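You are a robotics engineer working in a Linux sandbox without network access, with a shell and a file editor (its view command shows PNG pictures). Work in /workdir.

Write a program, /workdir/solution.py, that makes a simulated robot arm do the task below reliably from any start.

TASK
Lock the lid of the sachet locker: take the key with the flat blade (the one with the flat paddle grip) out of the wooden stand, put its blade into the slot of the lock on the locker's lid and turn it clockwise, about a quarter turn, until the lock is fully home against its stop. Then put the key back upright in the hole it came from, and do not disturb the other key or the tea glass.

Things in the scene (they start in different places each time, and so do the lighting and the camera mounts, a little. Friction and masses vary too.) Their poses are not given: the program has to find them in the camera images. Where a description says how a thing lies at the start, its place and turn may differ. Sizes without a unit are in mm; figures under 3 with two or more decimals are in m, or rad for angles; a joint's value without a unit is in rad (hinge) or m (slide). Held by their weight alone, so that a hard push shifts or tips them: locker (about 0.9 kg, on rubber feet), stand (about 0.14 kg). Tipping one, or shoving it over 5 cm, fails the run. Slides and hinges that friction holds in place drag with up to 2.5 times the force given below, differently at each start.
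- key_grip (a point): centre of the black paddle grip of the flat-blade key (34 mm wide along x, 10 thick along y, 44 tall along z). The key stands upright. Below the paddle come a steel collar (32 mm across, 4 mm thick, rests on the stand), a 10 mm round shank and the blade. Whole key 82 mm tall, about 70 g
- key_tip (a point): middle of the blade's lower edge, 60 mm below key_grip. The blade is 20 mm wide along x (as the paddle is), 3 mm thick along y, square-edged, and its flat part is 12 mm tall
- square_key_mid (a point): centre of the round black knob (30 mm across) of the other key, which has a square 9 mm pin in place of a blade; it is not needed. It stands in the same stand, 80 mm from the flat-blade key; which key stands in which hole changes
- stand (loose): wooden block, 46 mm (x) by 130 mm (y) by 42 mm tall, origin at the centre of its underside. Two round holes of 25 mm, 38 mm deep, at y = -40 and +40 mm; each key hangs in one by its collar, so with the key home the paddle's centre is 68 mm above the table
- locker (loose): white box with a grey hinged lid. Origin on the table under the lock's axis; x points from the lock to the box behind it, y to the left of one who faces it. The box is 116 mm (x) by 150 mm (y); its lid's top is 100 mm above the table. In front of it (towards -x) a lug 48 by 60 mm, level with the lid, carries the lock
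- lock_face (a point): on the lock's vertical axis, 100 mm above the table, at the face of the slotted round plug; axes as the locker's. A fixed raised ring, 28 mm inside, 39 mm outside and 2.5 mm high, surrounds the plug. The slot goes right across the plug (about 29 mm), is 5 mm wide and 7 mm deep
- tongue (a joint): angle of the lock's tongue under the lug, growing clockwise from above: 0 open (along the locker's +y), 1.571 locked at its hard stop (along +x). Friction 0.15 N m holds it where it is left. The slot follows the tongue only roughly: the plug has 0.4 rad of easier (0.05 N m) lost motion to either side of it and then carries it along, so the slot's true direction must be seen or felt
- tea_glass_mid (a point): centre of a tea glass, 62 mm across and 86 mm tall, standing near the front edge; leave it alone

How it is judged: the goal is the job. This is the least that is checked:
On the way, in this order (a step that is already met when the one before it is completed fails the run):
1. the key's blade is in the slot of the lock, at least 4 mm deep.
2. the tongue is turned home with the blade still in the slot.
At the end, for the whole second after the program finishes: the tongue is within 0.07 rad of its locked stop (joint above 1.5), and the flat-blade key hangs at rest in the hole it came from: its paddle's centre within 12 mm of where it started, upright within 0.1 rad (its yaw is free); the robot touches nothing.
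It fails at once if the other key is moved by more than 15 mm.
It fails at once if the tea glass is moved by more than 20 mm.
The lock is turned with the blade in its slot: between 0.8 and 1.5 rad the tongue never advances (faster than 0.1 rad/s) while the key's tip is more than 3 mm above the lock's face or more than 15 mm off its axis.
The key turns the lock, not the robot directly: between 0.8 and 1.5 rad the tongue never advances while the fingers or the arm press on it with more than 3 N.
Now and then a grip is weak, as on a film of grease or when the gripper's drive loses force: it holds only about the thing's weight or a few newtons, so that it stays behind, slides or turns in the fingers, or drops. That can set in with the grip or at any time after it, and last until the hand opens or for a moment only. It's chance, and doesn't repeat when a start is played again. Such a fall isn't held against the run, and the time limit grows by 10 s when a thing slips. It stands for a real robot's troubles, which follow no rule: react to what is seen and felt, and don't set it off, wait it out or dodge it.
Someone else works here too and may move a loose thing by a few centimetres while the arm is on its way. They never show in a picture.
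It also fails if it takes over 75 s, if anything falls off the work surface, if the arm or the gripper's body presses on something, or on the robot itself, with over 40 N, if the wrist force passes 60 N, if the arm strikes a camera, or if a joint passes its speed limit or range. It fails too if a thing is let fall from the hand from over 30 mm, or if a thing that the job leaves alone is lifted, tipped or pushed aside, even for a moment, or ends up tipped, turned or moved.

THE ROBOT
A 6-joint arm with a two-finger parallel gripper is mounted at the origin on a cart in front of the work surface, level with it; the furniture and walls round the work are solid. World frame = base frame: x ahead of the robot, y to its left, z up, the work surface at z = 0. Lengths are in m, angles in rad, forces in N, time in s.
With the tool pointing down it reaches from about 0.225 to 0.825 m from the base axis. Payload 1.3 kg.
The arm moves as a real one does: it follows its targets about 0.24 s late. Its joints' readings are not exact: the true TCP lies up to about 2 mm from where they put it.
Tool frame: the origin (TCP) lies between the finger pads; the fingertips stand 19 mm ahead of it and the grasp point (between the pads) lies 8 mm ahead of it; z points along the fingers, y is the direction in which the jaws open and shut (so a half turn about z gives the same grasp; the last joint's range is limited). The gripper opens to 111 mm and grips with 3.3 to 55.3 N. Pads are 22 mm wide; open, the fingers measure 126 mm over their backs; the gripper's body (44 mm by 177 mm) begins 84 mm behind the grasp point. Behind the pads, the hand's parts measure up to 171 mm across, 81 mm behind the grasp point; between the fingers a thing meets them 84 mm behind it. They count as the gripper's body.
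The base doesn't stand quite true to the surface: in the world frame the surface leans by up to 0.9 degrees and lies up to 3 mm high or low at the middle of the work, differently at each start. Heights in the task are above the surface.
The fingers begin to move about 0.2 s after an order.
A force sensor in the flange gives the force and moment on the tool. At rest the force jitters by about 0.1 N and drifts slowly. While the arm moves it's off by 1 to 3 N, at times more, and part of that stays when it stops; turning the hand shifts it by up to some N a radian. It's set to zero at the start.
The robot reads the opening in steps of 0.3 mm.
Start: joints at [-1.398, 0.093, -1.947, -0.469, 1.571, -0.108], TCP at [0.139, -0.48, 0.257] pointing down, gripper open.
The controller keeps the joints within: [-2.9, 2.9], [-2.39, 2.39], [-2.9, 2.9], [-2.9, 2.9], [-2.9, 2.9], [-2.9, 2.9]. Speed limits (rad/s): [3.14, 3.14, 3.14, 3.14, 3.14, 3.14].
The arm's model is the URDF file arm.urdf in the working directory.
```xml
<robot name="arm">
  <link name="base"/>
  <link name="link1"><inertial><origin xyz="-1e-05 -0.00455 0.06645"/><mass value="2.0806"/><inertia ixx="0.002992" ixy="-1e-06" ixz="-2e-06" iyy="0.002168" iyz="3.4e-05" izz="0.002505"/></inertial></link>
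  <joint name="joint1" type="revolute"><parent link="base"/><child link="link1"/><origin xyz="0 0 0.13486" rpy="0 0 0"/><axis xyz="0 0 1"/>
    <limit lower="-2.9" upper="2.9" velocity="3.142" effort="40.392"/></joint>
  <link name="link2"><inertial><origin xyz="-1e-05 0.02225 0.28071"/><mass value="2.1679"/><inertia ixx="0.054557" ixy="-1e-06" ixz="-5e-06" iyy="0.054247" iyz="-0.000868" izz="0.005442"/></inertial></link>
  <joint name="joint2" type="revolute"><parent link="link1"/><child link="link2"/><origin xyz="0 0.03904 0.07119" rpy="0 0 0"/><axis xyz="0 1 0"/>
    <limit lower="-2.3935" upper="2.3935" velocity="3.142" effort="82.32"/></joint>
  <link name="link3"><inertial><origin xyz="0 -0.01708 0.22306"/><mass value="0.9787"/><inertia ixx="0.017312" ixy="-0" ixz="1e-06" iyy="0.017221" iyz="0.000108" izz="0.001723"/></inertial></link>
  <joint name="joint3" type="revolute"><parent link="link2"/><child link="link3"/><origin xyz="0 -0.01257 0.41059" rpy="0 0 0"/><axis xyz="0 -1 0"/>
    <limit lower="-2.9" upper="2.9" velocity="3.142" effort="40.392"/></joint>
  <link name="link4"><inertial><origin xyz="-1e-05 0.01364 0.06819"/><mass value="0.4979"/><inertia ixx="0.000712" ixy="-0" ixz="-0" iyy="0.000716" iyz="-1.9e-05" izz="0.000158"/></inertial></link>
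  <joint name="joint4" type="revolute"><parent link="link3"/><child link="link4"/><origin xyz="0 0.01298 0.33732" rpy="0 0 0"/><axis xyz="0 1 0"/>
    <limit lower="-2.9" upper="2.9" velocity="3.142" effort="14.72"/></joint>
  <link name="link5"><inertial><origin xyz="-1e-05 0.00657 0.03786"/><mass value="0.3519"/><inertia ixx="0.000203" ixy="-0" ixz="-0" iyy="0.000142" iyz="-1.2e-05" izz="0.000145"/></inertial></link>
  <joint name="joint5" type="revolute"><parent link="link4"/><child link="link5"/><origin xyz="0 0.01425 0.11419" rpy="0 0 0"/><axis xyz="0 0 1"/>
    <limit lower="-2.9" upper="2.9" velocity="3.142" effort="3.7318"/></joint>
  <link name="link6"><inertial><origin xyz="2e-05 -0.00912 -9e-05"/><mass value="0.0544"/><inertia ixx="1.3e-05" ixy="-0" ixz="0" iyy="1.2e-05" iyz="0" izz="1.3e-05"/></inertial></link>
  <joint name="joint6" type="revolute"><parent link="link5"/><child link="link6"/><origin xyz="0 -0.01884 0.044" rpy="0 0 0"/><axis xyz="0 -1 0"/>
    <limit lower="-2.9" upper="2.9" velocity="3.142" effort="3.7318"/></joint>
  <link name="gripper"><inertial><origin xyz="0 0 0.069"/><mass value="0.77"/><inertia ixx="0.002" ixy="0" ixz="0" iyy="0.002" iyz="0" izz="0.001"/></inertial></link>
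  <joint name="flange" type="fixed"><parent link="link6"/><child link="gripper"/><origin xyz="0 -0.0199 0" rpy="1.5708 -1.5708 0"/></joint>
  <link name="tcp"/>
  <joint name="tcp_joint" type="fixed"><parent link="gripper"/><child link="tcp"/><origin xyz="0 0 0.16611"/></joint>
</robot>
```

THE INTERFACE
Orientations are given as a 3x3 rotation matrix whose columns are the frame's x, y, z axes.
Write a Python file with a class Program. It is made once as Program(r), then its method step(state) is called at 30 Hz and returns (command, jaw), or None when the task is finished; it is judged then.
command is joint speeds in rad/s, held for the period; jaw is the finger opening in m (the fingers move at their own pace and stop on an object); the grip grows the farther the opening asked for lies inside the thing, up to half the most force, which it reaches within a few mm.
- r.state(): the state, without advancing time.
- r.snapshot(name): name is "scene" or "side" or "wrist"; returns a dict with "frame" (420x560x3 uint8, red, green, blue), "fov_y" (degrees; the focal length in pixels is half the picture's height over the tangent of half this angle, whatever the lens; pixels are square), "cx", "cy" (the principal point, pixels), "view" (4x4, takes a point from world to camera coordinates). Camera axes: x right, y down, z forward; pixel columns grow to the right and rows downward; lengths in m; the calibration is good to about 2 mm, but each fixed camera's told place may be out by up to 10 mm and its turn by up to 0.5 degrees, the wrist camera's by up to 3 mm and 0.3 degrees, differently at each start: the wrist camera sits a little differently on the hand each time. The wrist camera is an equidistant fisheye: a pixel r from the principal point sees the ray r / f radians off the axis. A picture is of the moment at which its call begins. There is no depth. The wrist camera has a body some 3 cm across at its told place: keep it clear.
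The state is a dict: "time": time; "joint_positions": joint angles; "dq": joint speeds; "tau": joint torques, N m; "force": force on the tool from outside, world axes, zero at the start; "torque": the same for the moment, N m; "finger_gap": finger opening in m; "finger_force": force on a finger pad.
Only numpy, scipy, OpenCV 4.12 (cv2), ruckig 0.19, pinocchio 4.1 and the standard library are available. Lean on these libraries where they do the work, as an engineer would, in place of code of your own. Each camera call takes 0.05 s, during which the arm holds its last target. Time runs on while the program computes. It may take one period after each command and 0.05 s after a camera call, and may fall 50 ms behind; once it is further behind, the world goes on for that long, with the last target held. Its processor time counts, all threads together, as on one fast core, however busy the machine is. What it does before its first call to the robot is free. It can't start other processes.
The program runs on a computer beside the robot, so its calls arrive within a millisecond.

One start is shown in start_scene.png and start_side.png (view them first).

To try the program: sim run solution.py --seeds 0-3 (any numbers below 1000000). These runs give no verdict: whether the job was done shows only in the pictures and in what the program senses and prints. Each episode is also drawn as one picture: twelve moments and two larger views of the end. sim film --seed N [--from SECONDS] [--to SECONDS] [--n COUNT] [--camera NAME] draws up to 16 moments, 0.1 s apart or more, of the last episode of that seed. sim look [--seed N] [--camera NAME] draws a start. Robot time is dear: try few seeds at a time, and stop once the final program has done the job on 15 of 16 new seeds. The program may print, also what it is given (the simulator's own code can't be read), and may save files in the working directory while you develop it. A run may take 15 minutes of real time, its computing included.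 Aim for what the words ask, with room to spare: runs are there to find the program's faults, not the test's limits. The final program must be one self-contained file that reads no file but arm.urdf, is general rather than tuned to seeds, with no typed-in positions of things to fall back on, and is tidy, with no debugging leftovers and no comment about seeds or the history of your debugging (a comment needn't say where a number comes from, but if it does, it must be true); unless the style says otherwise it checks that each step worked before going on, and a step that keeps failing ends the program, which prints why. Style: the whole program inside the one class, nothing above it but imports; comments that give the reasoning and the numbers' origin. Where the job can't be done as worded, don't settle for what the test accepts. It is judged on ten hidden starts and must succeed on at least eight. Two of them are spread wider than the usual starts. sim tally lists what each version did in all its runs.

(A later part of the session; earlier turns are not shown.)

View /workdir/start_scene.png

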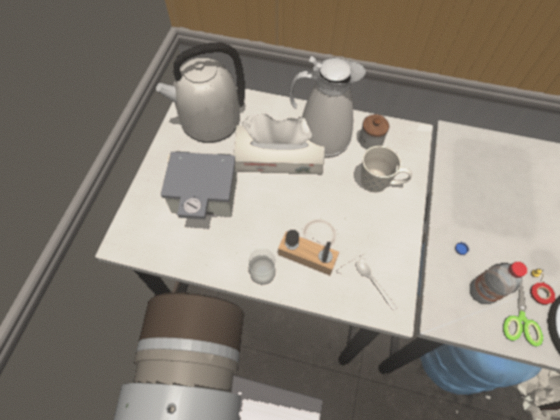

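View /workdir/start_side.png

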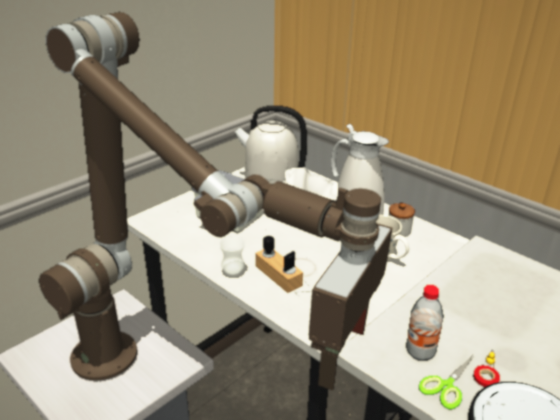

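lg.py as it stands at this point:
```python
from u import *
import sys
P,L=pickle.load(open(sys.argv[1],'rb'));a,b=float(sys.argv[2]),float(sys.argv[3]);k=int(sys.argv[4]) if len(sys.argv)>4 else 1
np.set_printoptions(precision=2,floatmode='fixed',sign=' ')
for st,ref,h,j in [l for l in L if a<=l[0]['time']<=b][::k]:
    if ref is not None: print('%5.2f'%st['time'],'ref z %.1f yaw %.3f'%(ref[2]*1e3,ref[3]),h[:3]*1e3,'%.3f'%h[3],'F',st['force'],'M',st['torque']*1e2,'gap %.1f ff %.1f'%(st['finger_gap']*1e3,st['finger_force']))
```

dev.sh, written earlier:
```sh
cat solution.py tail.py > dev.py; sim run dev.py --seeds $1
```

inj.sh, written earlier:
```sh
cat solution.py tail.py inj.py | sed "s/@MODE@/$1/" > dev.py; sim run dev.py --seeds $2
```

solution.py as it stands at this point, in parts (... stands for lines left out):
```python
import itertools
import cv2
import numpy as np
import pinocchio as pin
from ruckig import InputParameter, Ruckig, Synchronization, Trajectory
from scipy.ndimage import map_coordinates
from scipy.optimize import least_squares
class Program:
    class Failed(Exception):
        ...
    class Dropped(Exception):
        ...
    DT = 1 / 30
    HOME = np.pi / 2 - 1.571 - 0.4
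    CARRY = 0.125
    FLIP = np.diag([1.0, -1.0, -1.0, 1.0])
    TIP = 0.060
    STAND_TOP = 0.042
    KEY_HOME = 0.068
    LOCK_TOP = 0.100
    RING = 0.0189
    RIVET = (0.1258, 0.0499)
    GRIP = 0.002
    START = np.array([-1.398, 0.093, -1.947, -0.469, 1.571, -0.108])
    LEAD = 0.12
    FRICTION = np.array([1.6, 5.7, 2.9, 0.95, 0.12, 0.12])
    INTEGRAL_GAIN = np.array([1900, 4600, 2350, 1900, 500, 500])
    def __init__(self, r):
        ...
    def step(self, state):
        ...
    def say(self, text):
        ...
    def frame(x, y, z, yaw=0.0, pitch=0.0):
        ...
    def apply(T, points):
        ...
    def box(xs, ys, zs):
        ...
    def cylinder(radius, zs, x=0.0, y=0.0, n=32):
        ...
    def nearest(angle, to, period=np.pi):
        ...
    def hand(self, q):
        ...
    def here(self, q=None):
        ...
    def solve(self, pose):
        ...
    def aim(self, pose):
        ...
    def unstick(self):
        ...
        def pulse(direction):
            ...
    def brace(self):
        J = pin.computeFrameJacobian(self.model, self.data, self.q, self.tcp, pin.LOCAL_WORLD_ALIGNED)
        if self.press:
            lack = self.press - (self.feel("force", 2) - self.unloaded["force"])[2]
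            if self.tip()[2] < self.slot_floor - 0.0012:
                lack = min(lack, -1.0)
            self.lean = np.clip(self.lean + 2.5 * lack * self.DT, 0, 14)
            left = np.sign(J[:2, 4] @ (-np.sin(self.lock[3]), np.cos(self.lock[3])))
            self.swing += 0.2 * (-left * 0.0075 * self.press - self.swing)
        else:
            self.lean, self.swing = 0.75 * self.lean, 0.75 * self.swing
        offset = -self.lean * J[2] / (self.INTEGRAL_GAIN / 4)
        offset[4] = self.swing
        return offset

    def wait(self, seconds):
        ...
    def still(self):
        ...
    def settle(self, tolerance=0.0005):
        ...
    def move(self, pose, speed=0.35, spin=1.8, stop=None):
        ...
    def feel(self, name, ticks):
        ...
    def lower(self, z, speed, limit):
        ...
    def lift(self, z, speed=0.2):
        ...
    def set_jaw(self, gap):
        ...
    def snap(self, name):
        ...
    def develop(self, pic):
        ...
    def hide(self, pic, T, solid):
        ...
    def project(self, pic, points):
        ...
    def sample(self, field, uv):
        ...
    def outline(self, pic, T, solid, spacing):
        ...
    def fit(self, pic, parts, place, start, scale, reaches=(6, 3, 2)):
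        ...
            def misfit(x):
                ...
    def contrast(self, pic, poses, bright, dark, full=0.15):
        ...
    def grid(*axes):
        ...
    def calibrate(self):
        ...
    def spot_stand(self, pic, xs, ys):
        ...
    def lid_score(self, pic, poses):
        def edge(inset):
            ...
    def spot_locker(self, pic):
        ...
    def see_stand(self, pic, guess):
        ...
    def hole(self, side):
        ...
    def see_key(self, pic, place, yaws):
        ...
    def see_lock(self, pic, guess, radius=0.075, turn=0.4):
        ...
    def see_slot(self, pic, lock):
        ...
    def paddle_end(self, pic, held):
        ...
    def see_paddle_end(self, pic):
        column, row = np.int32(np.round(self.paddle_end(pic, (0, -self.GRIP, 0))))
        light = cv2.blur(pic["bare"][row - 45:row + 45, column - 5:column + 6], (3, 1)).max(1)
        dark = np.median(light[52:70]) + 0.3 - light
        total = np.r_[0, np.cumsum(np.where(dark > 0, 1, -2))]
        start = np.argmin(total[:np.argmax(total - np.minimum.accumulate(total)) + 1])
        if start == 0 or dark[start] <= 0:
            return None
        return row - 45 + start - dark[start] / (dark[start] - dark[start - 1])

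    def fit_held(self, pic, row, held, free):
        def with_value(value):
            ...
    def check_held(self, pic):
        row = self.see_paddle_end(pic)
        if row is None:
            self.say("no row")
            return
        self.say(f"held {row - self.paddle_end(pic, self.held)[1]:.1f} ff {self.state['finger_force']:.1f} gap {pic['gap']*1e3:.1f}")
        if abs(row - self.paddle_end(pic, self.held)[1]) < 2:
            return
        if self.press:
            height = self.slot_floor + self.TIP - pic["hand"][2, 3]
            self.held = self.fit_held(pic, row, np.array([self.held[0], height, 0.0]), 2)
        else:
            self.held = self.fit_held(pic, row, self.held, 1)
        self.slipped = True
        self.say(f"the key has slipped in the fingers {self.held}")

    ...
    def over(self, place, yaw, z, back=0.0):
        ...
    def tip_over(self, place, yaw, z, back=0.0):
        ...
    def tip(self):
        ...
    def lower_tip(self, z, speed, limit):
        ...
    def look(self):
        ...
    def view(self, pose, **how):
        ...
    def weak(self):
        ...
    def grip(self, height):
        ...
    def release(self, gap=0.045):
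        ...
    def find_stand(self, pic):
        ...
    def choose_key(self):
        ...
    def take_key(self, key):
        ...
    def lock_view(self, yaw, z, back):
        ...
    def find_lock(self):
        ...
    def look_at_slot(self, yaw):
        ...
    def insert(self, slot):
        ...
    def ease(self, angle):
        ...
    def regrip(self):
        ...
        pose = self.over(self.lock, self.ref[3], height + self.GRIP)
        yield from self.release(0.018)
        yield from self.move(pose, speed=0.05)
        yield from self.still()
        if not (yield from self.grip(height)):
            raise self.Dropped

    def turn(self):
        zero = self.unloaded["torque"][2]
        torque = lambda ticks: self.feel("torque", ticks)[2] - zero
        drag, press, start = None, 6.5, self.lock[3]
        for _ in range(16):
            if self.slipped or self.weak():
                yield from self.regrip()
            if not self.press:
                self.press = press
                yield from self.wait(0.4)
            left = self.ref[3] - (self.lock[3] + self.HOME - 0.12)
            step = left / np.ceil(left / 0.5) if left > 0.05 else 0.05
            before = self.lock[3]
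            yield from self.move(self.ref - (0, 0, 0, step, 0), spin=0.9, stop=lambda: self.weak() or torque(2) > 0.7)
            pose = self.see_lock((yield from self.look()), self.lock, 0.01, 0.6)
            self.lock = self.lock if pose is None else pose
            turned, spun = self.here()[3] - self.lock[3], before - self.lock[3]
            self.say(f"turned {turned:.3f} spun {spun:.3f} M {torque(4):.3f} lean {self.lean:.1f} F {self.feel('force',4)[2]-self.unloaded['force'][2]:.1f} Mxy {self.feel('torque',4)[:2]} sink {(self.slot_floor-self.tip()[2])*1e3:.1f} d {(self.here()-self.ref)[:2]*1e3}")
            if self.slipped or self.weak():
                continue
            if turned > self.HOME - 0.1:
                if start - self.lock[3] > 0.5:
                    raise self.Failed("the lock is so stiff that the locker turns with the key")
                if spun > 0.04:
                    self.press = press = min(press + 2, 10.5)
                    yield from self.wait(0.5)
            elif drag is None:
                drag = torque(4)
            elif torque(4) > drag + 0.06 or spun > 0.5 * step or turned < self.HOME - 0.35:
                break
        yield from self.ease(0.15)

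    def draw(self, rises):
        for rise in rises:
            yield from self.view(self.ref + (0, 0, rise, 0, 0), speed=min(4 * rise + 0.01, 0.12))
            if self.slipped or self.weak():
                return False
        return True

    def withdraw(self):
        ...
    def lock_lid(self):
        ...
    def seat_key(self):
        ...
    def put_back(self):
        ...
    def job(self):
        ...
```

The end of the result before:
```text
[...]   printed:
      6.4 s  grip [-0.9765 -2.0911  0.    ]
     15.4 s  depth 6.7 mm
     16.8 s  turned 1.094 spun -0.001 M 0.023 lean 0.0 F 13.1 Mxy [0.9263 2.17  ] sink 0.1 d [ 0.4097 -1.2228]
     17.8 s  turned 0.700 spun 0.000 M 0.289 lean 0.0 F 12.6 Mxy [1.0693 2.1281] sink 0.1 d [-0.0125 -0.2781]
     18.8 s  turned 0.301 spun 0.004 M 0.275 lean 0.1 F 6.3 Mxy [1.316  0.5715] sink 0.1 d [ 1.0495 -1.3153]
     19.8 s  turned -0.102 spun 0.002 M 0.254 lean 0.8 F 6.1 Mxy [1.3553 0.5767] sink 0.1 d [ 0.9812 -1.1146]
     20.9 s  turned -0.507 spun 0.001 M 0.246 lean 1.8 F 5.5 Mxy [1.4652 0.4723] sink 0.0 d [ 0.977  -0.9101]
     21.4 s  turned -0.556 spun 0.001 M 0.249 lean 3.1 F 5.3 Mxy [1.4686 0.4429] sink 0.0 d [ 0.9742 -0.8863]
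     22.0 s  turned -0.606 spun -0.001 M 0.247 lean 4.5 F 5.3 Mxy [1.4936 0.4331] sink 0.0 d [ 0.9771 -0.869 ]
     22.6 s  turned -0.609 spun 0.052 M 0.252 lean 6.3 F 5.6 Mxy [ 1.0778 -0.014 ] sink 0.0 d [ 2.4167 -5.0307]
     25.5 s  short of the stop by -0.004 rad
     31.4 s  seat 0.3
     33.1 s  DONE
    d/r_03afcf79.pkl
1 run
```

```bash
cd /workdir; python3 lg.py d/r_03b58080.pkl 14.6 17.9 2;python3 lg.py d/r_03afcf79.pkl 15.3 16.6 3
```

```text
14.62 ref z 160.6 yaw 0.805 [ 452.06  315.59  162.16] 0.805 F [-1.78 -1.29  0.80] M [-1.23  6.77  1.80] gap 9.8 ff 27.5
14.68 ref z 159.9 yaw 0.805 [ 452.44  315.83  162.12] 0.805 F [-1.74 -0.96  1.31] M [-2.28  8.65  1.43] gap 9.8 ff 27.5
14.75 ref z 162.1 yaw 0.805 [ 452.80  316.01  162.09] 0.805 F [-1.59 -1.26  2.38] M [-2.29  8.72  1.53] gap 9.8 ff 27.5
14.82 ref z 162.1 yaw 0.805 [ 453.12  316.20  162.04] 0.805 F [-1.63 -1.37  3.32] M [-5.05 13.01  2.34] gap 9.8 ff 27.5
14.88 ref z 162.1 yaw 0.805 [ 453.13  316.20  162.05] 0.805 F [-1.97 -1.35  3.49] M [-4.77 10.25  3.09] gap 9.8 ff 27.5
15.00 ref z 162.1 yaw 0.805 [ 453.11  316.19  162.04] 0.805 F [-1.75 -1.35  3.33] M [-0.47  3.41  2.18] gap 9.8 ff 27.5
15.07 ref z 162.1 yaw 0.805 [ 453.07  316.10  162.03] 0.805 F [-0.83 -0.19  3.34] M [18.29 -4.17  2.31] gap 9.8 ff 27.5
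15.13 ref z 162.1 yaw 0.805 [ 453.18  315.35  161.99] 0.805 F [-1.98  0.20  4.39] M [ 21.32   6.63   2.56] gap 9.8 ff 27.5
15.20 ref z 162.1 yaw 0.805 [ 453.24  315.07  161.98] 0.806 F [-1.72  1.57  4.54] M [ 57.13  12.08   5.61] gap 9.8 ff 27.5
15.27 ref z 162.1 yaw 0.805 [ 453.13  314.92  161.96] 0.807 F [-2.75  2.63  5.40] M [ 84.65  33.85   3.98] gap 9.8 ff 27.5
15.33 ref z 162.1 yaw 0.804 [ 453.03  314.89  161.96] 0.808 F [-3.24  3.22  5.81] M [ 100.38   42.98    4.15] gap 9.8 ff 27.6
15.40 ref z 162.1 yaw 0.800 [ 452.99  314.86  161.95] 0.808 F [-3.79  3.89  5.76] M [ 113.48   52.37    4.13] gap 9.8 ff 27.6
15.47 ref z 162.1 yaw 0.785 [ 453.01  314.62  161.94] 0.809 F [-4.29  3.53  6.06] M [ 111.98   63.50    5.21] gap 9.8 ff 27.6
15.53 ref z 162.1 yaw 0.753 [ 453.16  314.14  161.92] 0.804 F [-4.47  3.23  7.00] M [ 104.54   78.05    8.27] gap 9.8 ff 27.6
15.60 ref z 162.1 yaw 0.705 [ 453.06  314.23  161.92] 0.790 F [-4.73  3.95  7.04] M [ 111.56   78.58    9.14] gap 9.8 ff 27.6
15.67 ref z 162.1 yaw 0.648 [ 453.01  314.27  161.92] 0.761 F [-6.07  3.79  7.53] M [ 115.21   83.95    8.88] gap 9.8 ff 27.6
15.73 ref z 162.1 yaw 0.588 [ 452.94  314.33  161.92] 0.717 F [-5.52  4.36  6.35] M [ 117.38   89.05    9.53] gap 9.8 ff 27.6
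15.80 ref z 162.1 yaw 0.528 [ 452.89  314.38  161.91] 0.665 F [-5.71  4.20  6.38] M [ 116.28   92.30    9.13] gap 9.8 ff 27.6
15.87 ref z 162.1 yaw 0.468 [ 452.83  314.43  161.91] 0.607 F [-6.19  4.58  6.40] M [ 117.30   96.18    9.46] gap 9.8 ff 27.6
15.93 ref z 162.1 yaw 0.413 [ 452.70  314.65  161.90] 0.548 F [-6.57  4.76  7.12] M [ 123.89   99.46   10.12] gap 9.8 ff 27.6
16.00 ref z 162.1 yaw 0.369 [ 453.03  313.92  161.88] 0.491 F [-5.05  4.16  7.82] M [ 101.43   97.16   19.90] gap 9.8 ff 27.6
16.07 ref z 162.1 yaw 0.343 [ 453.38  313.45  161.88] 0.442 F [-4.51  3.93  6.16] M [ 96.98  67.17  41.62] gap 9.8 ff 27.8
16.13 ref z 162.1 yaw 0.332 [ 454.17  312.45  161.89] 0.397 F [-2.47  3.30  4.99] M [ 102.03   25.30   41.59] gap 9.8 ff 27.8
16.20 ref z 162.1 yaw 0.330 [ 454.93  311.09  161.86] 0.367 F [-1.24  2.52  3.95] M [76.45 -0.04 39.63] gap 9.8 ff 27.7
16.27 ref z 162.1 yaw 0.330 [ 455.55  309.90  161.83] 0.348 F [-1.63  1.92  4.41] M [55.73 -3.59 32.12] gap 9.8 ff 27.6
16.33 ref z 162.1 yaw 0.330 [ 455.70  309.54  161.81] 0.340 F [-1.34  1.98  4.20] M [55.58 -6.46 31.88] gap 9.8 ff 27.6
16.40 ref z 162.1 yaw 0.330 [ 455.66  309.55  161.80] 0.338 F [-0.75  2.34  4.00] M [ 59.87 -12.50  34.02] gap 9.8 ff 27.6
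16.52 ref z 162.1 yaw 0.330 [ 455.70  309.45  161.80] 0.336 F [-0.82  2.74  4.10] M [ 71.52 -10.57  36.17] gap 9.8 ff 27.7
16.58 ref z 162.1 yaw 0.330 [ 455.74  309.35  161.80] 0.335 F [-1.08  3.20  4.54] M [83.01 -4.59 35.88] gap 9.8 ff 27.7
16.65 ref z 162.1 yaw 0.330 [ 455.77  309.26  161.80] 0.334 F [-1.46  3.83  4.46] M [ 98.38   2.58  36.39] gap 9.8 ff 27.7
16.72 ref z 162.1 yaw 0.330 [ 455.79  309.18  161.80] 0.334 F [-1.78  4.44  4.64] M [ 116.44    9.35   35.83] gap 9.8 ff 27.7
16.78 ref z 162.1 yaw 0.330 [ 455.80  309.10  161.80] 0.334 F [-1.89  5.43  4.82] M [ 132.14   17.10   33.80] gap 9.8 ff 27.7
16.85 ref z 162.1 yaw 0.330 [ 455.84  308.91  161.80] 0.334 F [-2.69  5.57  5.26] M [ 130.74   25.98   35.18] gap 9.8 ff 27.7
16.92 ref z 162.1 yaw 0.330 [ 456.17  307.96  161.76] 0.334 F [-2.83  4.65  6.06] M [ 108.81   39.05   34.17] gap 9.8 ff 27.7
16.98 ref z 162.1 yaw 0.329 [ 456.37  307.47  161.73] 0.334 F [-2.43  4.44  6.18] M [ 105.58   33.68   32.85] gap 9.8 ff 27.7
17.05 ref z 162.1 yaw 0.320 [ 456.33  307.44  161.72] 0.334 F [-2.40  4.57  6.17] M [ 110.63   31.09   34.08] gap 9.8 ff 27.7
17.12 ref z 162.1 yaw 0.297 [ 456.32  307.42  161.71] 0.332 F [-2.54  4.88  6.24] M [ 114.38   31.91   35.64] gap 9.8 ff 27.7
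17.18 ref z 162.1 yaw 0.256 [ 456.30  307.41  161.70] 0.324 F [-2.90  4.64  6.34] M [ 115.52   31.44   40.59] gap 9.8 ff 27.8
17.25 ref z 162.1 yaw 0.203 [ 456.29  307.37  161.69] 0.302 F [-2.63  4.67  5.91] M [ 116.47   30.29   43.17] gap 9.8 ff 27.8
17.32 ref z 162.1 yaw 0.144 [ 456.72  306.46  161.66] 0.265 F [-2.57  3.88  6.58] M [ 97.86  20.52  43.94] gap 9.8 ff 27.8
17.38 ref z 162.1 yaw 0.088 [ 457.47  305.13  161.63] 0.215 F [-1.51  3.71  6.46] M [ 81.58   8.27  43.20] gap 9.8 ff 27.7
17.45 ref z 162.1 yaw 0.041 [ 457.79  304.27  161.48] 0.158 F [-1.73  2.97  5.95] M [ 71.35   4.75  38.94] gap 9.8 ff 27.7
17.52 ref z 162.1 yaw 0.009 [ 458.02  303.43  161.31] 0.102 F [-1.46  2.53  5.79] M [ 63.19   1.71  34.35] gap 9.8 ff 27.7
17.58 ref z 162.1 yaw -0.005 [ 458.20  302.89  161.19] 0.055 F [-1.34  2.78  6.17] M [60.30 -1.60 33.62] gap 9.8 ff 27.7
17.65 ref z 162.1 yaw -0.009 [ 458.22  302.62  161.06] 0.021 F [-1.10  2.60  6.32] M [61.00 -5.60 34.48] gap 9.8 ff 27.7
17.72 ref z 162.1 yaw -0.009 [ 458.24  302.47  161.00] 0.002 F [-0.89  2.51  5.97] M [61.15 -7.87 35.53] gap 9.8 ff 27.7
17.78 ref z 162.1 yaw -0.009 [ 458.22  302.41  160.96] -0.006 F [-0.41  2.53  6.04] M [62.60 -9.86 36.51] gap 9.8 ff 27.7
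17.85 ref z 162.1 yaw -0.009 [ 458.18  302.42  160.94] -0.008 F [-0.45  2.55  6.62] M [63.30 -8.87 37.18] gap 9.8 ff 27.7
15.30 ref z 159.1 yaw 1.413 [ 418.60  223.86  159.03] 1.413 F [-1.10  4.37  5.30] M [  1.24  49.62  11.67] gap 9.8 ff 27.7
15.45 ref z 159.1 yaw 1.413 [ 418.61  223.87  159.03] 1.413 F [-1.20  4.11  5.13] M [  1.89  49.75  12.05] gap 9.8 ff 27.7
15.55 ref z 159.1 yaw 1.413 [ 418.61  223.87  159.04] 1.413 F [-1.32  4.08  5.14] M [  1.86  50.99  10.57] gap 9.8 ff 27.7
15.65 ref z 159.1 yaw 1.413 [ 418.60  223.84  159.03] 1.413 F [-0.91  4.86  5.58] M [ 14.13  43.17  11.15] gap 9.8 ff 27.7
15.75 ref z 159.1 yaw 1.413 [ 418.56  223.75  159.04] 1.414 F [-1.15  7.24  5.40] M [ 72.50  48.06  11.77] gap 9.8 ff 27.7
15.85 ref z 159.1 yaw 1.412 [ 418.53  223.17  159.00] 1.415 F [-3.03  8.14  6.74] M [ 97.49  89.83  10.50] gap 9.8 ff 27.7
15.95 ref z 159.1 yaw 1.394 [ 418.51  222.85  158.98] 1.415 F [-3.71  8.10  7.75] M [ 106.44  112.69   11.06] gap 9.8 ff 27.7
16.05 ref z 159.1 yaw 1.339 [ 418.50  222.59  158.96] 1.405 F [-4.43  8.84  8.74] M [ 110.18  136.18   14.30] gap 9.8 ff 27.7
16.15 ref z 159.1 yaw 1.256 [ 418.41  222.29  158.92] 1.367 F [-5.75  8.72 10.64] M [  99.38  171.53   17.14] gap 9.8 ff 27.8
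16.25 ref z 159.1 yaw 1.166 [ 418.34  222.26  158.92] 1.298 F [-7.26  8.06 10.83] M [  99.69  186.74   16.91] gap 9.8 ff 27.8
16.35 ref z 159.1 yaw 1.083 [ 418.28  222.26  158.90] 1.213 F [-6.93  7.59 11.41] M [  97.57  199.31   15.66] gap 9.8 ff 27.8
16.45 ref z 159.1 yaw 1.029 [ 418.23  222.26  158.89] 1.128 F [-7.35  8.66 12.50] M [  96.55  210.13   15.07] gap 9.8 ff 27.8
16.55 ref z 159.1 yaw 1.012 [ 418.19  222.25  158.88] 1.062 F [-7.32  7.50 12.54] M [  93.37  216.77   15.25] gap 9.8 ff 27.9
```

```bash
cd /workdir; python3 - <<'E'
exec(open('ed.py').read())
cut("            left = np.sign(J","        else:\n            self.lean, self.swing",'''            left = np.array([-np.sin(self.lock[3]), np.cos(self.lock[3])])
            moment = self.feel("torque", 2) - self.unloaded["torque"]
            lack = 0.45 * self.press - left @ (-moment[1], moment[0]) / 0.228
            self.swing = np.clip(self.swing - np.sign(J[:2, 4] @ left) * 0.025 * lack * self.DT, -0.08, 0.08)
''')
cut("    def turn(self):","    def draw(",'''    def turn(self):
        torque = lambda ticks: (self.feel("torque", ticks) - self.unloaded["torque"])[2]
        drag, press, rate, start = None, 7.5, 0.8, self.lock[3]
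        for _ in range(18):
            if self.slipped or self.weak():
                yield from self.regrip()
            if not self.press:
                self.press = press
                yield from self.wait(0.8)
            left = self.ref[3] - (self.lock[3] + self.HOME - 0.12)
            step = left / np.ceil(left / 0.6) if left > 0.05 else 0.05
            before, place = self.lock[3], self.here()[:2]
            stop = lambda: self.weak() or torque(2) > 0.7 or np.linalg.norm(self.here()[:2] - place) > 0.003
            if not (yield from self.move(self.ref - (0, 0, 0, step, 0), spin=rate, stop=stop)):
                yield self.aim(np.r_[self.ref[:3], self.here()[3], self.ref[4]])
            pose = self.see_lock((yield from self.look()), self.lock, 0.01, 0.6)
            self.lock = self.lock if pose is None else pose
            turned, spun = self.here()[3] - self.lock[3], before - self.lock[3]
            self.say(f"turned {turned:.3f} spun {spun:.3f} M {torque(4):.3f} lean {self.lean:.1f} {self.swing:.3f} F {self.feel('force',4)[2]-self.unloaded['force'][2]:.1f} Mxy {self.feel('torque',4)[:2]} sink {(self.slot_floor-self.tip()[2])*1e3:.1f} d {(self.here()-self.ref)[:2]*1e3}")
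            if self.slipped or self.weak():
                continue
            if turned > self.HOME - 0.1:
                if start - self.lock[3] > 0.45:
                    raise self.Failed("the lock is so stiff that the locker turns with the key")
                if spun > 0.03:
                    press, rate = min(press + 1.5, 10.5), 0.4
                    yield from self.ease(0.15)
            elif drag is None:
                drag = torque(4)
            elif torque(4) > drag + 0.06 or spun > 0.5 * step or turned < self.HOME - 0.35:
                break
        yield from self.ease(0.15)

''')
save()
E
F='grep -v -e key.\[ -e drawn -e .held -e stand.\[ -e lock.\[ -e mount -e slot.\['
for a in 39 16 21-26; do sh dev.sh $a; done > o.txt 2>&1; $F o.txt
```

```text
seed 39: ran (35.67 s, 0.23 s of it while the program computed)
  peaks (forces smoothed over 0.04 s; joint_speed as a share of its limit): {'wrist_N': 12.04, 'joint_speed': 0.37}
  printed:
      6.3 s  grip [-0.1473 -2.2437  0.    ]
     14.9 s  depth 6.7 mm
     16.9 s  turned 0.442 spun -0.001 M 0.359 lean 4.1 -0.028 F 7.3 Mxy [0.8554 0.6716] sink 0.2 d [-0.1813  0.4789]
     18.1 s  turned -0.032 spun 0.001 M 0.361 lean 5.3 -0.023 F 6.9 Mxy [0.8816 0.4653] sink 0.2 d [-0.2264  0.7247]
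     19.2 s  turned -0.340 spun 0.168 M 0.321 lean 7.6 -0.028 F 6.2 Mxy [ 0.595  -0.0641] sink 0.2 d [ 0.5921 -0.5519]
     21.9 s  turned -0.533 spun -0.027 M 0.345 lean 6.6 -0.051 F 11.2 Mxy [0.769  0.5936] sink 0.3 d [ 1.9872 -4.996 ]
     22.5 s  turned -0.580 spun 0.002 M 0.380 lean 4.0 -0.055 F 10.5 Mxy [1.2526 0.6673] sink 0.3 d [ 2.2088 -5.319 ]
     23.1 s  turned -0.634 spun -0.005 M 0.394 lean 1.8 -0.051 F 10.8 Mxy [1.1759 0.815 ] sink 0.3 d [ 2.1576 -5.3669]
     23.6 s  turned -0.624 spun 0.061 M 0.341 lean 0.8 -0.054 F 8.8 Mxy [0.7359 0.0184] sink 0.3 d [ 4.1441 -8.4793]
     26.7 s  short of the stop by 0.009 rad
     32.6 s  seat 0.4
     34.3 s  DONE
    d/r_03b58080.pkl
1 run
seed 16: ran (34.48 s, 0.22 s of it while the program computed)
  peaks (forces smoothed over 0.04 s; joint_speed as a share of its limit): {'wrist_N': 15.48, 'joint_speed': 0.81}; upsets: ['locker was moved 20 mm at 3.6 s']
  printed:
      6.4 s  grip [-0.7991 -2.0937  0.    ]
     15.4 s  depth 6.6 mm
     17.4 s  turned 0.995 spun -0.000 M 0.009 lean 0.0 -0.065 F 11.9 Mxy [1.2227 2.1696] sink 0.1 d [ 0.5192 -0.9067]
     18.6 s  turned 0.483 spun -0.015 M 0.262 lean 0.0 -0.060 F 9.0 Mxy [0.9771 1.3192] sink 0.1 d [ 1.3269 -2.215 ]
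     19.8 s  turned -0.011 spun 0.000 M 0.245 lean 0.0 -0.059 F 8.5 Mxy [1.1693 1.3432] sink 0.1 d [ 1.2276 -1.9378]
     20.9 s  turned -0.506 spun 0.002 M 0.231 lean 0.0 -0.055 F 7.4 Mxy [1.094  1.0824] sink 0.0 d [ 1.2721 -1.7229]
     21.5 s  turned -0.556 spun -0.000 M 0.229 lean 0.2 -0.055 F 7.1 Mxy [1.0641 1.0268] sink 0.0 d [ 1.2709 -1.6878]
     22.1 s  turned -0.606 spun -0.000 M 0.224 lean 0.5 -0.054 F 7.2 Mxy [1.0853 1.0233] sink 0.0 d [ 1.2747 -1.6716]
     22.7 s  turned -0.608 spun 0.054 M 0.232 lean 2.7 -0.052 F 4.4 Mxy [1.1007 0.0411] sink -0.0 d [ 2.8903 -5.4285]
     25.6 s  short of the stop by -0.003 rad
     31.4 s  seat 0.3
     33.1 s  DONE
    d/r_03afcf79.pkl
1 run
seed 21: ran (32.55 s, 0.15 s of it while the program computed)
  peaks (forces smoothed over 0.04 s; joint_speed as a share of its limit): {'wrist_N': 12.12, 'joint_speed': 0.38}
  printed:
      6.6 s  grip [-0.7983 -2.289   0.    ]
     15.3 s  depth 7.7 mm
     17.3 s  turned 0.542 spun 0.000 M 0.287 lean 0.0 -0.028 F 11.0 Mxy [0.9748 0.8917] sink 0.2 d [0.0335 0.5063]
     18.5 s  turned 0.017 spun 0.001 M 0.300 lean 0.0 -0.024 F 10.1 Mxy [1.052  0.7398] sink 0.2 d [0.1077 0.4579]
     19.7 s  turned -0.509 spun 0.002 M 0.294 lean 0.0 -0.023 F 9.3 Mxy [0.9375 0.5395] sink 0.1 d [0.2011 0.3753]
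     20.3 s  turned -0.558 spun 0.000 M 0.301 lean 0.0 -0.023 F 9.3 Mxy [0.9255 0.5277] sink 0.1 d [0.2073 0.361 ]
     20.9 s  turned -0.605 spun -0.000 M 0.392 lean 0.0 -0.023 F 8.9 Mxy [0.9188 0.4435] sink 0.1 d [0.2442 0.3148]
     23.7 s  short of the stop by -0.005 rad
     29.5 s  seat 1.4
     31.2 s  DONE
    d/r_03c1355e.pkl
seed 22: ran (34.38 s, 0.18 s of it while the program computed)
  peaks (forces smoothed over 0.04 s; joint_speed as a share of its limit): {'wrist_N': 21.74, 'joint_speed': 0.61}
  printed:
      6.3 s  grip [-0.6965 -2.0905  0.    ]
     15.2 s  depth 6.1 mm
     17.1 s  turned 1.033 spun -0.000 M 0.024 lean 0.0 -0.071 F 17.3 Mxy [0.6324 2.9454] sink 0.2 d [-0.6024 -2.7546]
     18.3 s  turned 0.521 spun -0.006 M 0.295 lean 0.0 -0.059 F 15.9 Mxy [0.6004 2.5821] sink 0.3 d [-0.6842 -2.3532]
     19.5 s  turned 0.011 spun 0.001 M 0.337 lean 0.0 -0.048 F 12.8 Mxy [0.801  1.8902] sink 0.3 d [-0.8645 -1.1856]
     20.7 s  turned -0.500 spun 0.001 M 0.363 lean 0.0 -0.037 F 11.3 Mxy [0.8623 1.488 ] sink 0.3 d [-1.247   0.2506]
     21.2 s  turned -0.549 spun -0.000 M 0.361 lean 0.0 -0.040 F 11.0 Mxy [0.662  1.3199] sink 0.3 d [-1.2854  0.4565]
     21.8 s  turned -0.600 spun 0.000 M 0.374 lean 0.0 -0.042 F 10.5 Mxy [0.7511 1.2218] sink 0.3 d [-1.2787  0.5761]
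     22.4 s  turned -0.646 spun 0.000 M 0.501 lean 0.0 -0.040 F 10.1 Mxy [0.7637 1.171 ] sink 0.3 d [-1.2767  0.5904]
     25.4 s  short of the stop by -0.004 rad
     31.4 s  seat 0.4
     33.0 s  DONE
    d/r_03a3beea.pkl
seed 23: ran (33.71 s, 0.21 s of it while the program computed)
  peaks (forces smoothed over 0.04 s; joint_speed as a share of its limit): {'wrist_N': 10.3, 'joint_speed': 0.39}; upsets: ['locker was moved 27 mm at 9.8 s']
  printed:
      6.4 s  grip [-0.8412 -2.1767  0.    ]
     15.2 s  depth 6.9 mm
     17.2 s  turned 0.602 spun 0.002 M 0.231 lean 0.0 -0.050 F 9.7 Mxy [1.0906 0.9323] sink 0.2 d [-1.0844  0.7231]
     18.5 s  turned 0.047 spun -0.003 M 0.224 lean 0.0 -0.041 F 9.0 Mxy [0.959  0.7388] sink 0.2 d [-1.143  0.961]
     19.7 s  turned -0.503 spun -0.001 M 0.160 lean 0.0 -0.034 F 8.2 Mxy [0.9572 0.4327] sink 0.2 d [-1.0923  1.1275]
     20.3 s  turned -0.553 spun 0.001 M 0.170 lean 0.0 -0.035 F 7.9 Mxy [0.8473 0.3619] sink 0.2 d [-1.088  1.152]
     20.8 s  turned -0.600 spun 0.000 M 0.279 lean 0.0 -0.037 F 8.1 Mxy [0.8601 0.2886] sink 0.2 d [-1.0441  1.1115]
     24.5 s  short of the stop by -0.002 rad
     30.7 s  seat -0.1
     32.4 s  DONE
    d/r_04188bbf.pkl
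seed 24: ran (34.35 s, 0.23 s of it while the program computed)
  peaks (forces smoothed over 0.04 s; joint_speed as a share of its limit): {'wrist_N': 18.64, 'joint_speed': 0.59}; upsets: ['locker was moved 35 mm at 9.9 s']
  printed:
      6.2 s  grip [-1.6659 -2.2999  0.    ]
     15.5 s  depth 6.8 mm
     17.4 s  turned 0.960 spun -0.001 M 0.032 lean 0.0 -0.052 F 14.9 Mxy [0.9234 2.2335] sink 0.3 d [ 0.9893 -2.5127]
     18.6 s  turned 0.472 spun -0.001 M 0.203 lean 0.0 -0.044 F 16.4 Mxy [0.7233 2.464 ] sink 0.4 d [ 0.3852 -1.5635]
     19.7 s  turned -0.018 spun 0.000 M 0.197 lean 0.0 -0.034 F 12.1 Mxy [1.1587 1.6697] sink 0.3 d [ 0.5954 -1.377 ]
     20.9 s  turned -0.509 spun 0.001 M 0.175 lean 0.0 -0.040 F 12.3 Mxy [0.8076 1.5507] sink 0.4 d [ 0.536  -1.1919]
     21.5 s  turned -0.564 spun -0.005 M 0.175 lean 0.0 -0.035 F 11.8 Mxy [0.8756 1.5081] sink 0.4 d [ 0.578 -1.242]
     22.1 s  turned -0.607 spun 0.005 M 0.247 lean 0.0 -0.032 F 12.2 Mxy [0.7694 1.4665] sink 0.4 d [ 0.581  -1.2445]
     25.0 s  short of the stop by -0.002 rad
     31.3 s  seat 0.5
     33.0 s  DONE
    d/r_0380efdc.pkl
seed 25: ran (33.36 s, 0.11 s of it while the program computed)
  peaks (forces smoothed over 0.04 s; joint_speed as a share of its limit): {'wrist_N': 15.95, 'joint_speed': 0.53}
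  printed:
      6.1 s  grip [-0.7049 -2.1592  0.    ]
     15.0 s  depth 5.6 mm
     16.9 s  turned 0.893 spun -0.001 M 0.059 lean 0.0 -0.049 F 13.7 Mxy [1.0137 1.6324] sink 0.2 d [ 0.8833 -0.9757]
     18.0 s  turned 0.431 spun 0.002 M 0.302 lean 0.0 -0.033 F 13.1 Mxy [0.7575 1.3367] sink 0.2 d [0.5778 0.0207]
     19.1 s  turned -0.038 spun 0.001 M 0.299 lean 0.0 -0.039 F 12.8 Mxy [0.9365 1.3604] sink 0.2 d [0.5895 0.0144]
     20.3 s  turned -0.509 spun 0.001 M 0.292 lean 0.0 -0.034 F 12.2 Mxy [0.8285 1.2487] sink 0.2 d [0.6075 0.0471]
     20.9 s  turned -0.559 spun -0.000 M 0.305 lean 0.0 -0.036 F 12.3 Mxy [0.8215 1.2402] sink 0.2 d [0.6084 0.0469]
     21.5 s  turned -0.607 spun 0.001 M 0.361 lean 0.0 -0.038 F 11.8 Mxy [0.8276 1.1727] sink 0.2 d [0.6363 0.033 ]
     24.3 s  short of the stop by -0.009 rad
     30.3 s  seat -0.1
     32.0 s  DONE
    d/r_03fd7a5e.pkl
seed 26: ran (35.01 s, 0.19 s of it while the program computed)
  peaks (forces smoothed over 0.04 s; joint_speed as a share of its limit): {'wrist_N': 17.75, 'joint_speed': 0.59}
  printed:
      6.2 s  grip [-0.5096 -2.1893  0.    ]
     16.0 s  depth 7.3 mm
     17.9 s  turned 0.856 spun 0.001 M 0.045 lean 0.0 -0.061 F 14.1 Mxy [0.7671 2.1329] sink 0.2 d [-0.9078 -0.7517]
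     19.0 s  turned 0.404 spun 0.000 M 0.155 lean 0.0 -0.044 F 14.5 Mxy [0.4721 1.9499] sink 0.3 d [-1.5214  0.718 ]
     20.2 s  turned -0.049 spun 0.001 M 0.166 lean 0.0 -0.042 F 13.5 Mxy [0.8871 1.825 ] sink 0.3 d [-1.7419  1.4124]
     21.3 s  turned -0.505 spun -0.000 M 0.173 lean 0.0 -0.031 F 10.9 Mxy [0.8185 1.05  ] sink 0.2 d [-1.706   2.1064]
     21.8 s  turned -0.554 spun -0.000 M 0.186 lean 0.0 -0.032 F 10.5 Mxy [0.6803 0.9084] sink 0.2 d [-1.6954  2.1781]
     22.4 s  turned -0.600 spun 0.000 M 0.342 lean 0.0 -0.033 F 10.1 Mxy [0.756  0.7673] sink 0.2 d [-1.6555  2.2344]
     25.6 s  short of the stop by -0.006 rad
     32.0 s  seat 0.3
     33.7 s  DONE
    d/r_03e59ccb.pkl
6 run
```

```bash
cd /workdir; python3 - <<'E'
exec(open('ed.py').read())
rep("""            lack = 0.45 * self.press - left @ (-moment[1], moment[0]) / 0.228
""","""            aside = np.array([-moment[1], moment[0]]) / 0.228
            lack = 0.45 * self.press - max(left @ aside, 0.65 * np.linalg.norm(aside))
""")
rep("-0.08, 0.08)\n","-0.08, 0.08)\n")
cut("            self.swing = np.clip(self.swing - np.sign","        else:\n            self.lean, self.swing","            self.swing = np.clip(self.swing + 0.025 * lack * self.DT, 0, 0.08)\n")
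rep("""            left = np.array([-np.sin(self.lock[3]), np.cos(self.lock[3])])
""","")
rep("""        if self.press:
            lack = self.press""","""        left = np.array([-np.sin(self.lock[3]), np.cos(self.lock[3])])
        if self.press:
            lack = self.press""")
rep("offset[4] = self.swing","offset[4] = -self.swing * np.sign(J[:2, 4] @ left)")
rep("return row - 45 + start - dark","return row - 46 + start - dark")
save()
E
F='grep -v -e key.\[ -e drawn -e .held -e stand.\[ -e lock.\[ -e mount -e slot.\[ -e ^1.run -e printed'
(sh inj.sh stay 22; sh inj.sh slide 24; sh inj.sh pry 26; sh inj.sh slot 39;  sh inj.sh back 25; sh inj.sh drop 21) > o.txt 2>&1; $F o.txt | cut -c1-150
```

```text
seed 22: ran (41.12 s, 0.17 s of it while the program computed)
  peaks (forces smoothed over 0.04 s; joint_speed as a share of its limit): {'wrist_N': 18.69, 'joint_speed': 0.61}
      6.3 s  grip [-0.008 -2.09   0.   ]
    INJECT 6.2833
      7.0 s  the key has slipped in the fingers [-0.     -0.0222  0.    ]
      8.6 s  the key has slipped in the fingers [-0.     -0.0125  0.    ]
      8.6 s  seat -0.1
      9.3 s  no good grip on the key; trying again
     13.0 s  grip [ 0.038  -2.0888  0.    ]
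     21.9 s  depth 6.4 mm
     23.9 s  turned 1.032 spun 0.001 M 0.027 lean 0.0 0.003 F 14.0 Mxy [-0.3937  1.5839] sink 0.2 d [-0.7796 -0.7156]
     25.0 s  turned 0.526 spun 0.001 M 0.345 lean 0.0 0.034 F 10.2 Mxy [0.3125 0.7741] sink 0.2 d [-0.9954  0.6572]
     26.2 s  turned 0.013 spun 0.000 M 0.356 lean 0.0 0.029 F 9.9 Mxy [0.8968 1.003 ] sink 0.2 d [-1.1853  1.0487]
     27.4 s  turned -0.503 spun 0.000 M 0.370 lean 0.0 0.024 F 8.3 Mxy [0.8679 0.5932] sink 0.1 d [-1.2368  1.5701]
     27.9 s  turned -0.551 spun 0.000 M 0.376 lean 0.0 0.024 F 8.0 Mxy [0.7665 0.5108] sink 0.1 d [-1.2298  1.6258]
     28.5 s  turned -0.602 spun -0.001 M 0.390 lean 0.0 0.025 F 7.8 Mxy [0.8075 0.4447] sink 0.1 d [-1.2131  1.6628]
     29.2 s  turned -0.625 spun 0.030 M 0.462 lean 0.5 0.024 F 6.1 Mxy [0.9226 0.0239] sink 0.1 d [-0.9181  1.2856]
     32.1 s  short of the stop by -0.004 rad
     38.1 s  seat 0.4
     39.8 s  DONE
    d/r_03a3beea.pkl
seed 24: ran (34.43 s, 0.21 s of it while the program computed)
  peaks (forces smoothed over 0.04 s; joint_speed as a share of its limit): {'wrist_N': 16.89, 'joint_speed': 0.59}; upsets: ['locker was moved 35 mm 
      6.1 s  grip [-1.088  -2.3002  0.    ]
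    INJECT 9.9083
     15.5 s  depth 6.7 mm
     17.4 s  turned 0.960 spun -0.001 M 0.039 lean 0.0 0.005 F 12.6 Mxy [0.0374 1.0538] sink 0.3 d [ 0.5182 -0.3548]
     18.6 s  turned 0.471 spun -0.002 M 0.223 lean 0.0 0.028 F 10.9 Mxy [0.7585 0.858 ] sink 0.2 d [ 0.6448 -0.3419]
     19.7 s  turned -0.019 spun 0.002 M 0.205 lean 0.0 0.023 F 10.8 Mxy [0.8082 0.8946] sink 0.2 d [ 0.6889 -0.4672]
     20.9 s  turned -0.512 spun -0.000 M 0.182 lean 0.0 0.023 F 11.0 Mxy [0.6886 0.9734] sink 0.3 d [ 0.7    -0.5609]
     21.4 s  turned -0.562 spun 0.000 M 0.182 lean 0.0 0.022 F 11.0 Mxy [0.6691 0.9836] sink 0.3 d [ 0.692  -0.5681]
     22.0 s  turned -0.613 spun -0.004 M 0.288 lean 0.0 0.022 F 10.9 Mxy [0.6668 0.9033] sink 0.3 d [ 0.7305 -0.6115]
     24.9 s  short of the stop by -0.002 rad
     31.4 s  seat 0.3
     33.1 s  DONE
    d/r_0380efdc.pkl
seed 26: ran (37.82 s, 0.17 s of it while the program computed)
  peaks (forces smoothed over 0.04 s; joint_speed as a share of its limit): {'wrist_N': 18.35, 'joint_speed': 0.59}
      6.2 s  grip [ 0.0535 -2.1893  0.    ]
     15.8 s  depth 7.0 mm
     17.7 s  turned 0.856 spun 0.002 M 0.031 lean 0.0 0.022 F 13.9 Mxy [0.0746 1.5428] sink 0.3 d [-1.1831  0.165 ]
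     18.9 s  turned 0.405 spun 0.000 M 0.170 lean 0.0 0.044 F 11.1 Mxy [0.7    0.8952] sink 0.2 d [-1.3686  1.3078]
    INJECT 19.1667
     19.8 s  turned -0.011 spun -0.002 M 0.165 lean 0.0 0.030 F 10.4 Mxy [0.7577 0.7457] sink 0.3 d [-1.5099  1.7619]
     19.8 s  taking a fresh grip in the lock
     21.6 s  grip [ 1.5577 -1.1443  0.    ]
     23.4 s  turned -0.239 spun -0.041 M 0.180 lean 13.7 0.023 F 7.5 Mxy [0.8262 0.2156] sink 0.5 d [ 0.6482 -4.9397]
     24.3 s  turned -0.514 spun -0.000 M 0.179 lean 14.0 0.027 F 6.9 Mxy [0.8407 0.1334] sink 0.6 d [ 0.5418 -4.7055]
     24.8 s  turned -0.562 spun 0.001 M 0.194 lean 14.0 0.024 F 6.7 Mxy [0.8669 0.1214] sink 0.6 d [ 0.5138 -4.6545]
     25.4 s  turned -0.607 spun 0.000 M 0.374 lean 14.0 0.023 F 6.5 Mxy [0.7927 0.034 ] sink 0.6 d [ 0.4627 -4.5954]
     28.4 s  short of the stop by -0.007 rad
     34.8 s  seat 0.2
     36.5 s  DONE
    d/r_03e59ccb.pkl
seed 39: ran (37.38 s, 0.15 s of it while the program computed)
  peaks (forces smoothed over 0.04 s; joint_speed as a share of its limit): {'wrist_N': 12.26, 'joint_speed': 0.37}
      6.3 s  grip [ 0.4515 -2.2431  0.    ]
     14.9 s  depth 6.8 mm
     16.8 s  turned 0.444 spun -0.002 M 0.364 lean 4.1 0.027 F 7.5 Mxy [0.8965 0.6658] sink 0.2 d [-0.3016  0.5465]
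     18.0 s  turned -0.029 spun 0.002 M 0.362 lean 5.0 0.020 F 7.1 Mxy [0.9207 0.4428] sink 0.2 d [-0.4512  1.0069]
     19.1 s  turned -0.253 spun 0.255 M 0.306 lean 7.7 0.025 F 6.4 Mxy [ 0.6591 -0.0831] sink 0.4 d [ 0.088 -0.207]
     22.0 s  turned -0.537 spun -0.030 M 0.340 lean 5.6 0.057 F 10.8 Mxy [0.963  0.5583] sink 0.3 d [ 2.5112 -5.5464]
     22.6 s  turned -0.580 spun 0.005 M 0.380 lean 3.2 0.056 F 10.9 Mxy [1.2339 0.7076] sink 0.3 d [ 2.4957 -5.6599]
     23.2 s  turned -0.629 spun 0.000 M 0.404 lean 0.6 0.056 F 11.1 Mxy [1.1418 0.8547] sink 0.3 d [ 2.4358 -5.6954]
    INJECT 23.2
     24.1 s  taking a fresh grip in the lock
     26.0 s  grip [ 6.3578 -1.7782  0.    ]
     28.4 s  short of the stop by -0.000 rad
     34.4 s  seat 0.4
     36.0 s  DONE
    d/r_03b58080.pkl
seed 25: ran (33.51 s, 0.16 s of it while the program computed)
  peaks (forces smoothed over 0.04 s; joint_speed as a share of its limit): {'wrist_N': 16.75, 'joint_speed': 0.54}
      6.1 s  grip [-0.0595 -2.1632  0.    ]
     15.0 s  depth 5.5 mm
     17.0 s  turned 0.894 spun 0.001 M 0.063 lean 0.0 0.016 F 12.4 Mxy [0.3096 1.0701] sink 0.2 d [0.4332 0.1916]
     18.1 s  turned 0.431 spun 0.001 M 0.310 lean 0.0 0.033 F 10.7 Mxy [0.8599 0.7858] sink 0.2 d [0.4655 0.4419]
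     19.2 s  turned -0.038 spun 0.001 M 0.310 lean 0.0 0.025 F 10.6 Mxy [0.7698 0.7013] sink 0.2 d [0.4488 0.5542]
     20.3 s  turned -0.509 spun 0.002 M 0.311 lean 0.0 0.028 F 9.8 Mxy [0.8326 0.6069] sink 0.1 d [0.4644 0.6259]
     20.9 s  turned -0.558 spun 0.000 M 0.308 lean 0.0 0.027 F 9.8 Mxy [0.842  0.5978] sink 0.2 d [0.4632 0.6323]
     21.5 s  turned -0.606 spun 0.000 M 0.372 lean 0.0 0.025 F 9.2 Mxy [0.8655 0.5111] sink 0.1 d [0.4995 0.6254]
     24.4 s  short of the stop by -0.014 rad
    INJECT 25.5417
     30.5 s  seat -0.3
     32.2 s  DONE
    d/r_03fd7a5e.pkl
seed 21: ran (14.09 s, 0.17 s of it while the program computed)
  peaks (forces smoothed over 0.04 s; joint_speed as a share of its limit): {'wrist_N': 2.32, 'joint_speed': 0.31}
      6.6 s  grip [-0.1247 -2.2903  0.    ]
    INJECT 10.0083
     10.8 s  no row
     10.9 s  DROPPED
    d/r_03c1355e.pkl
```

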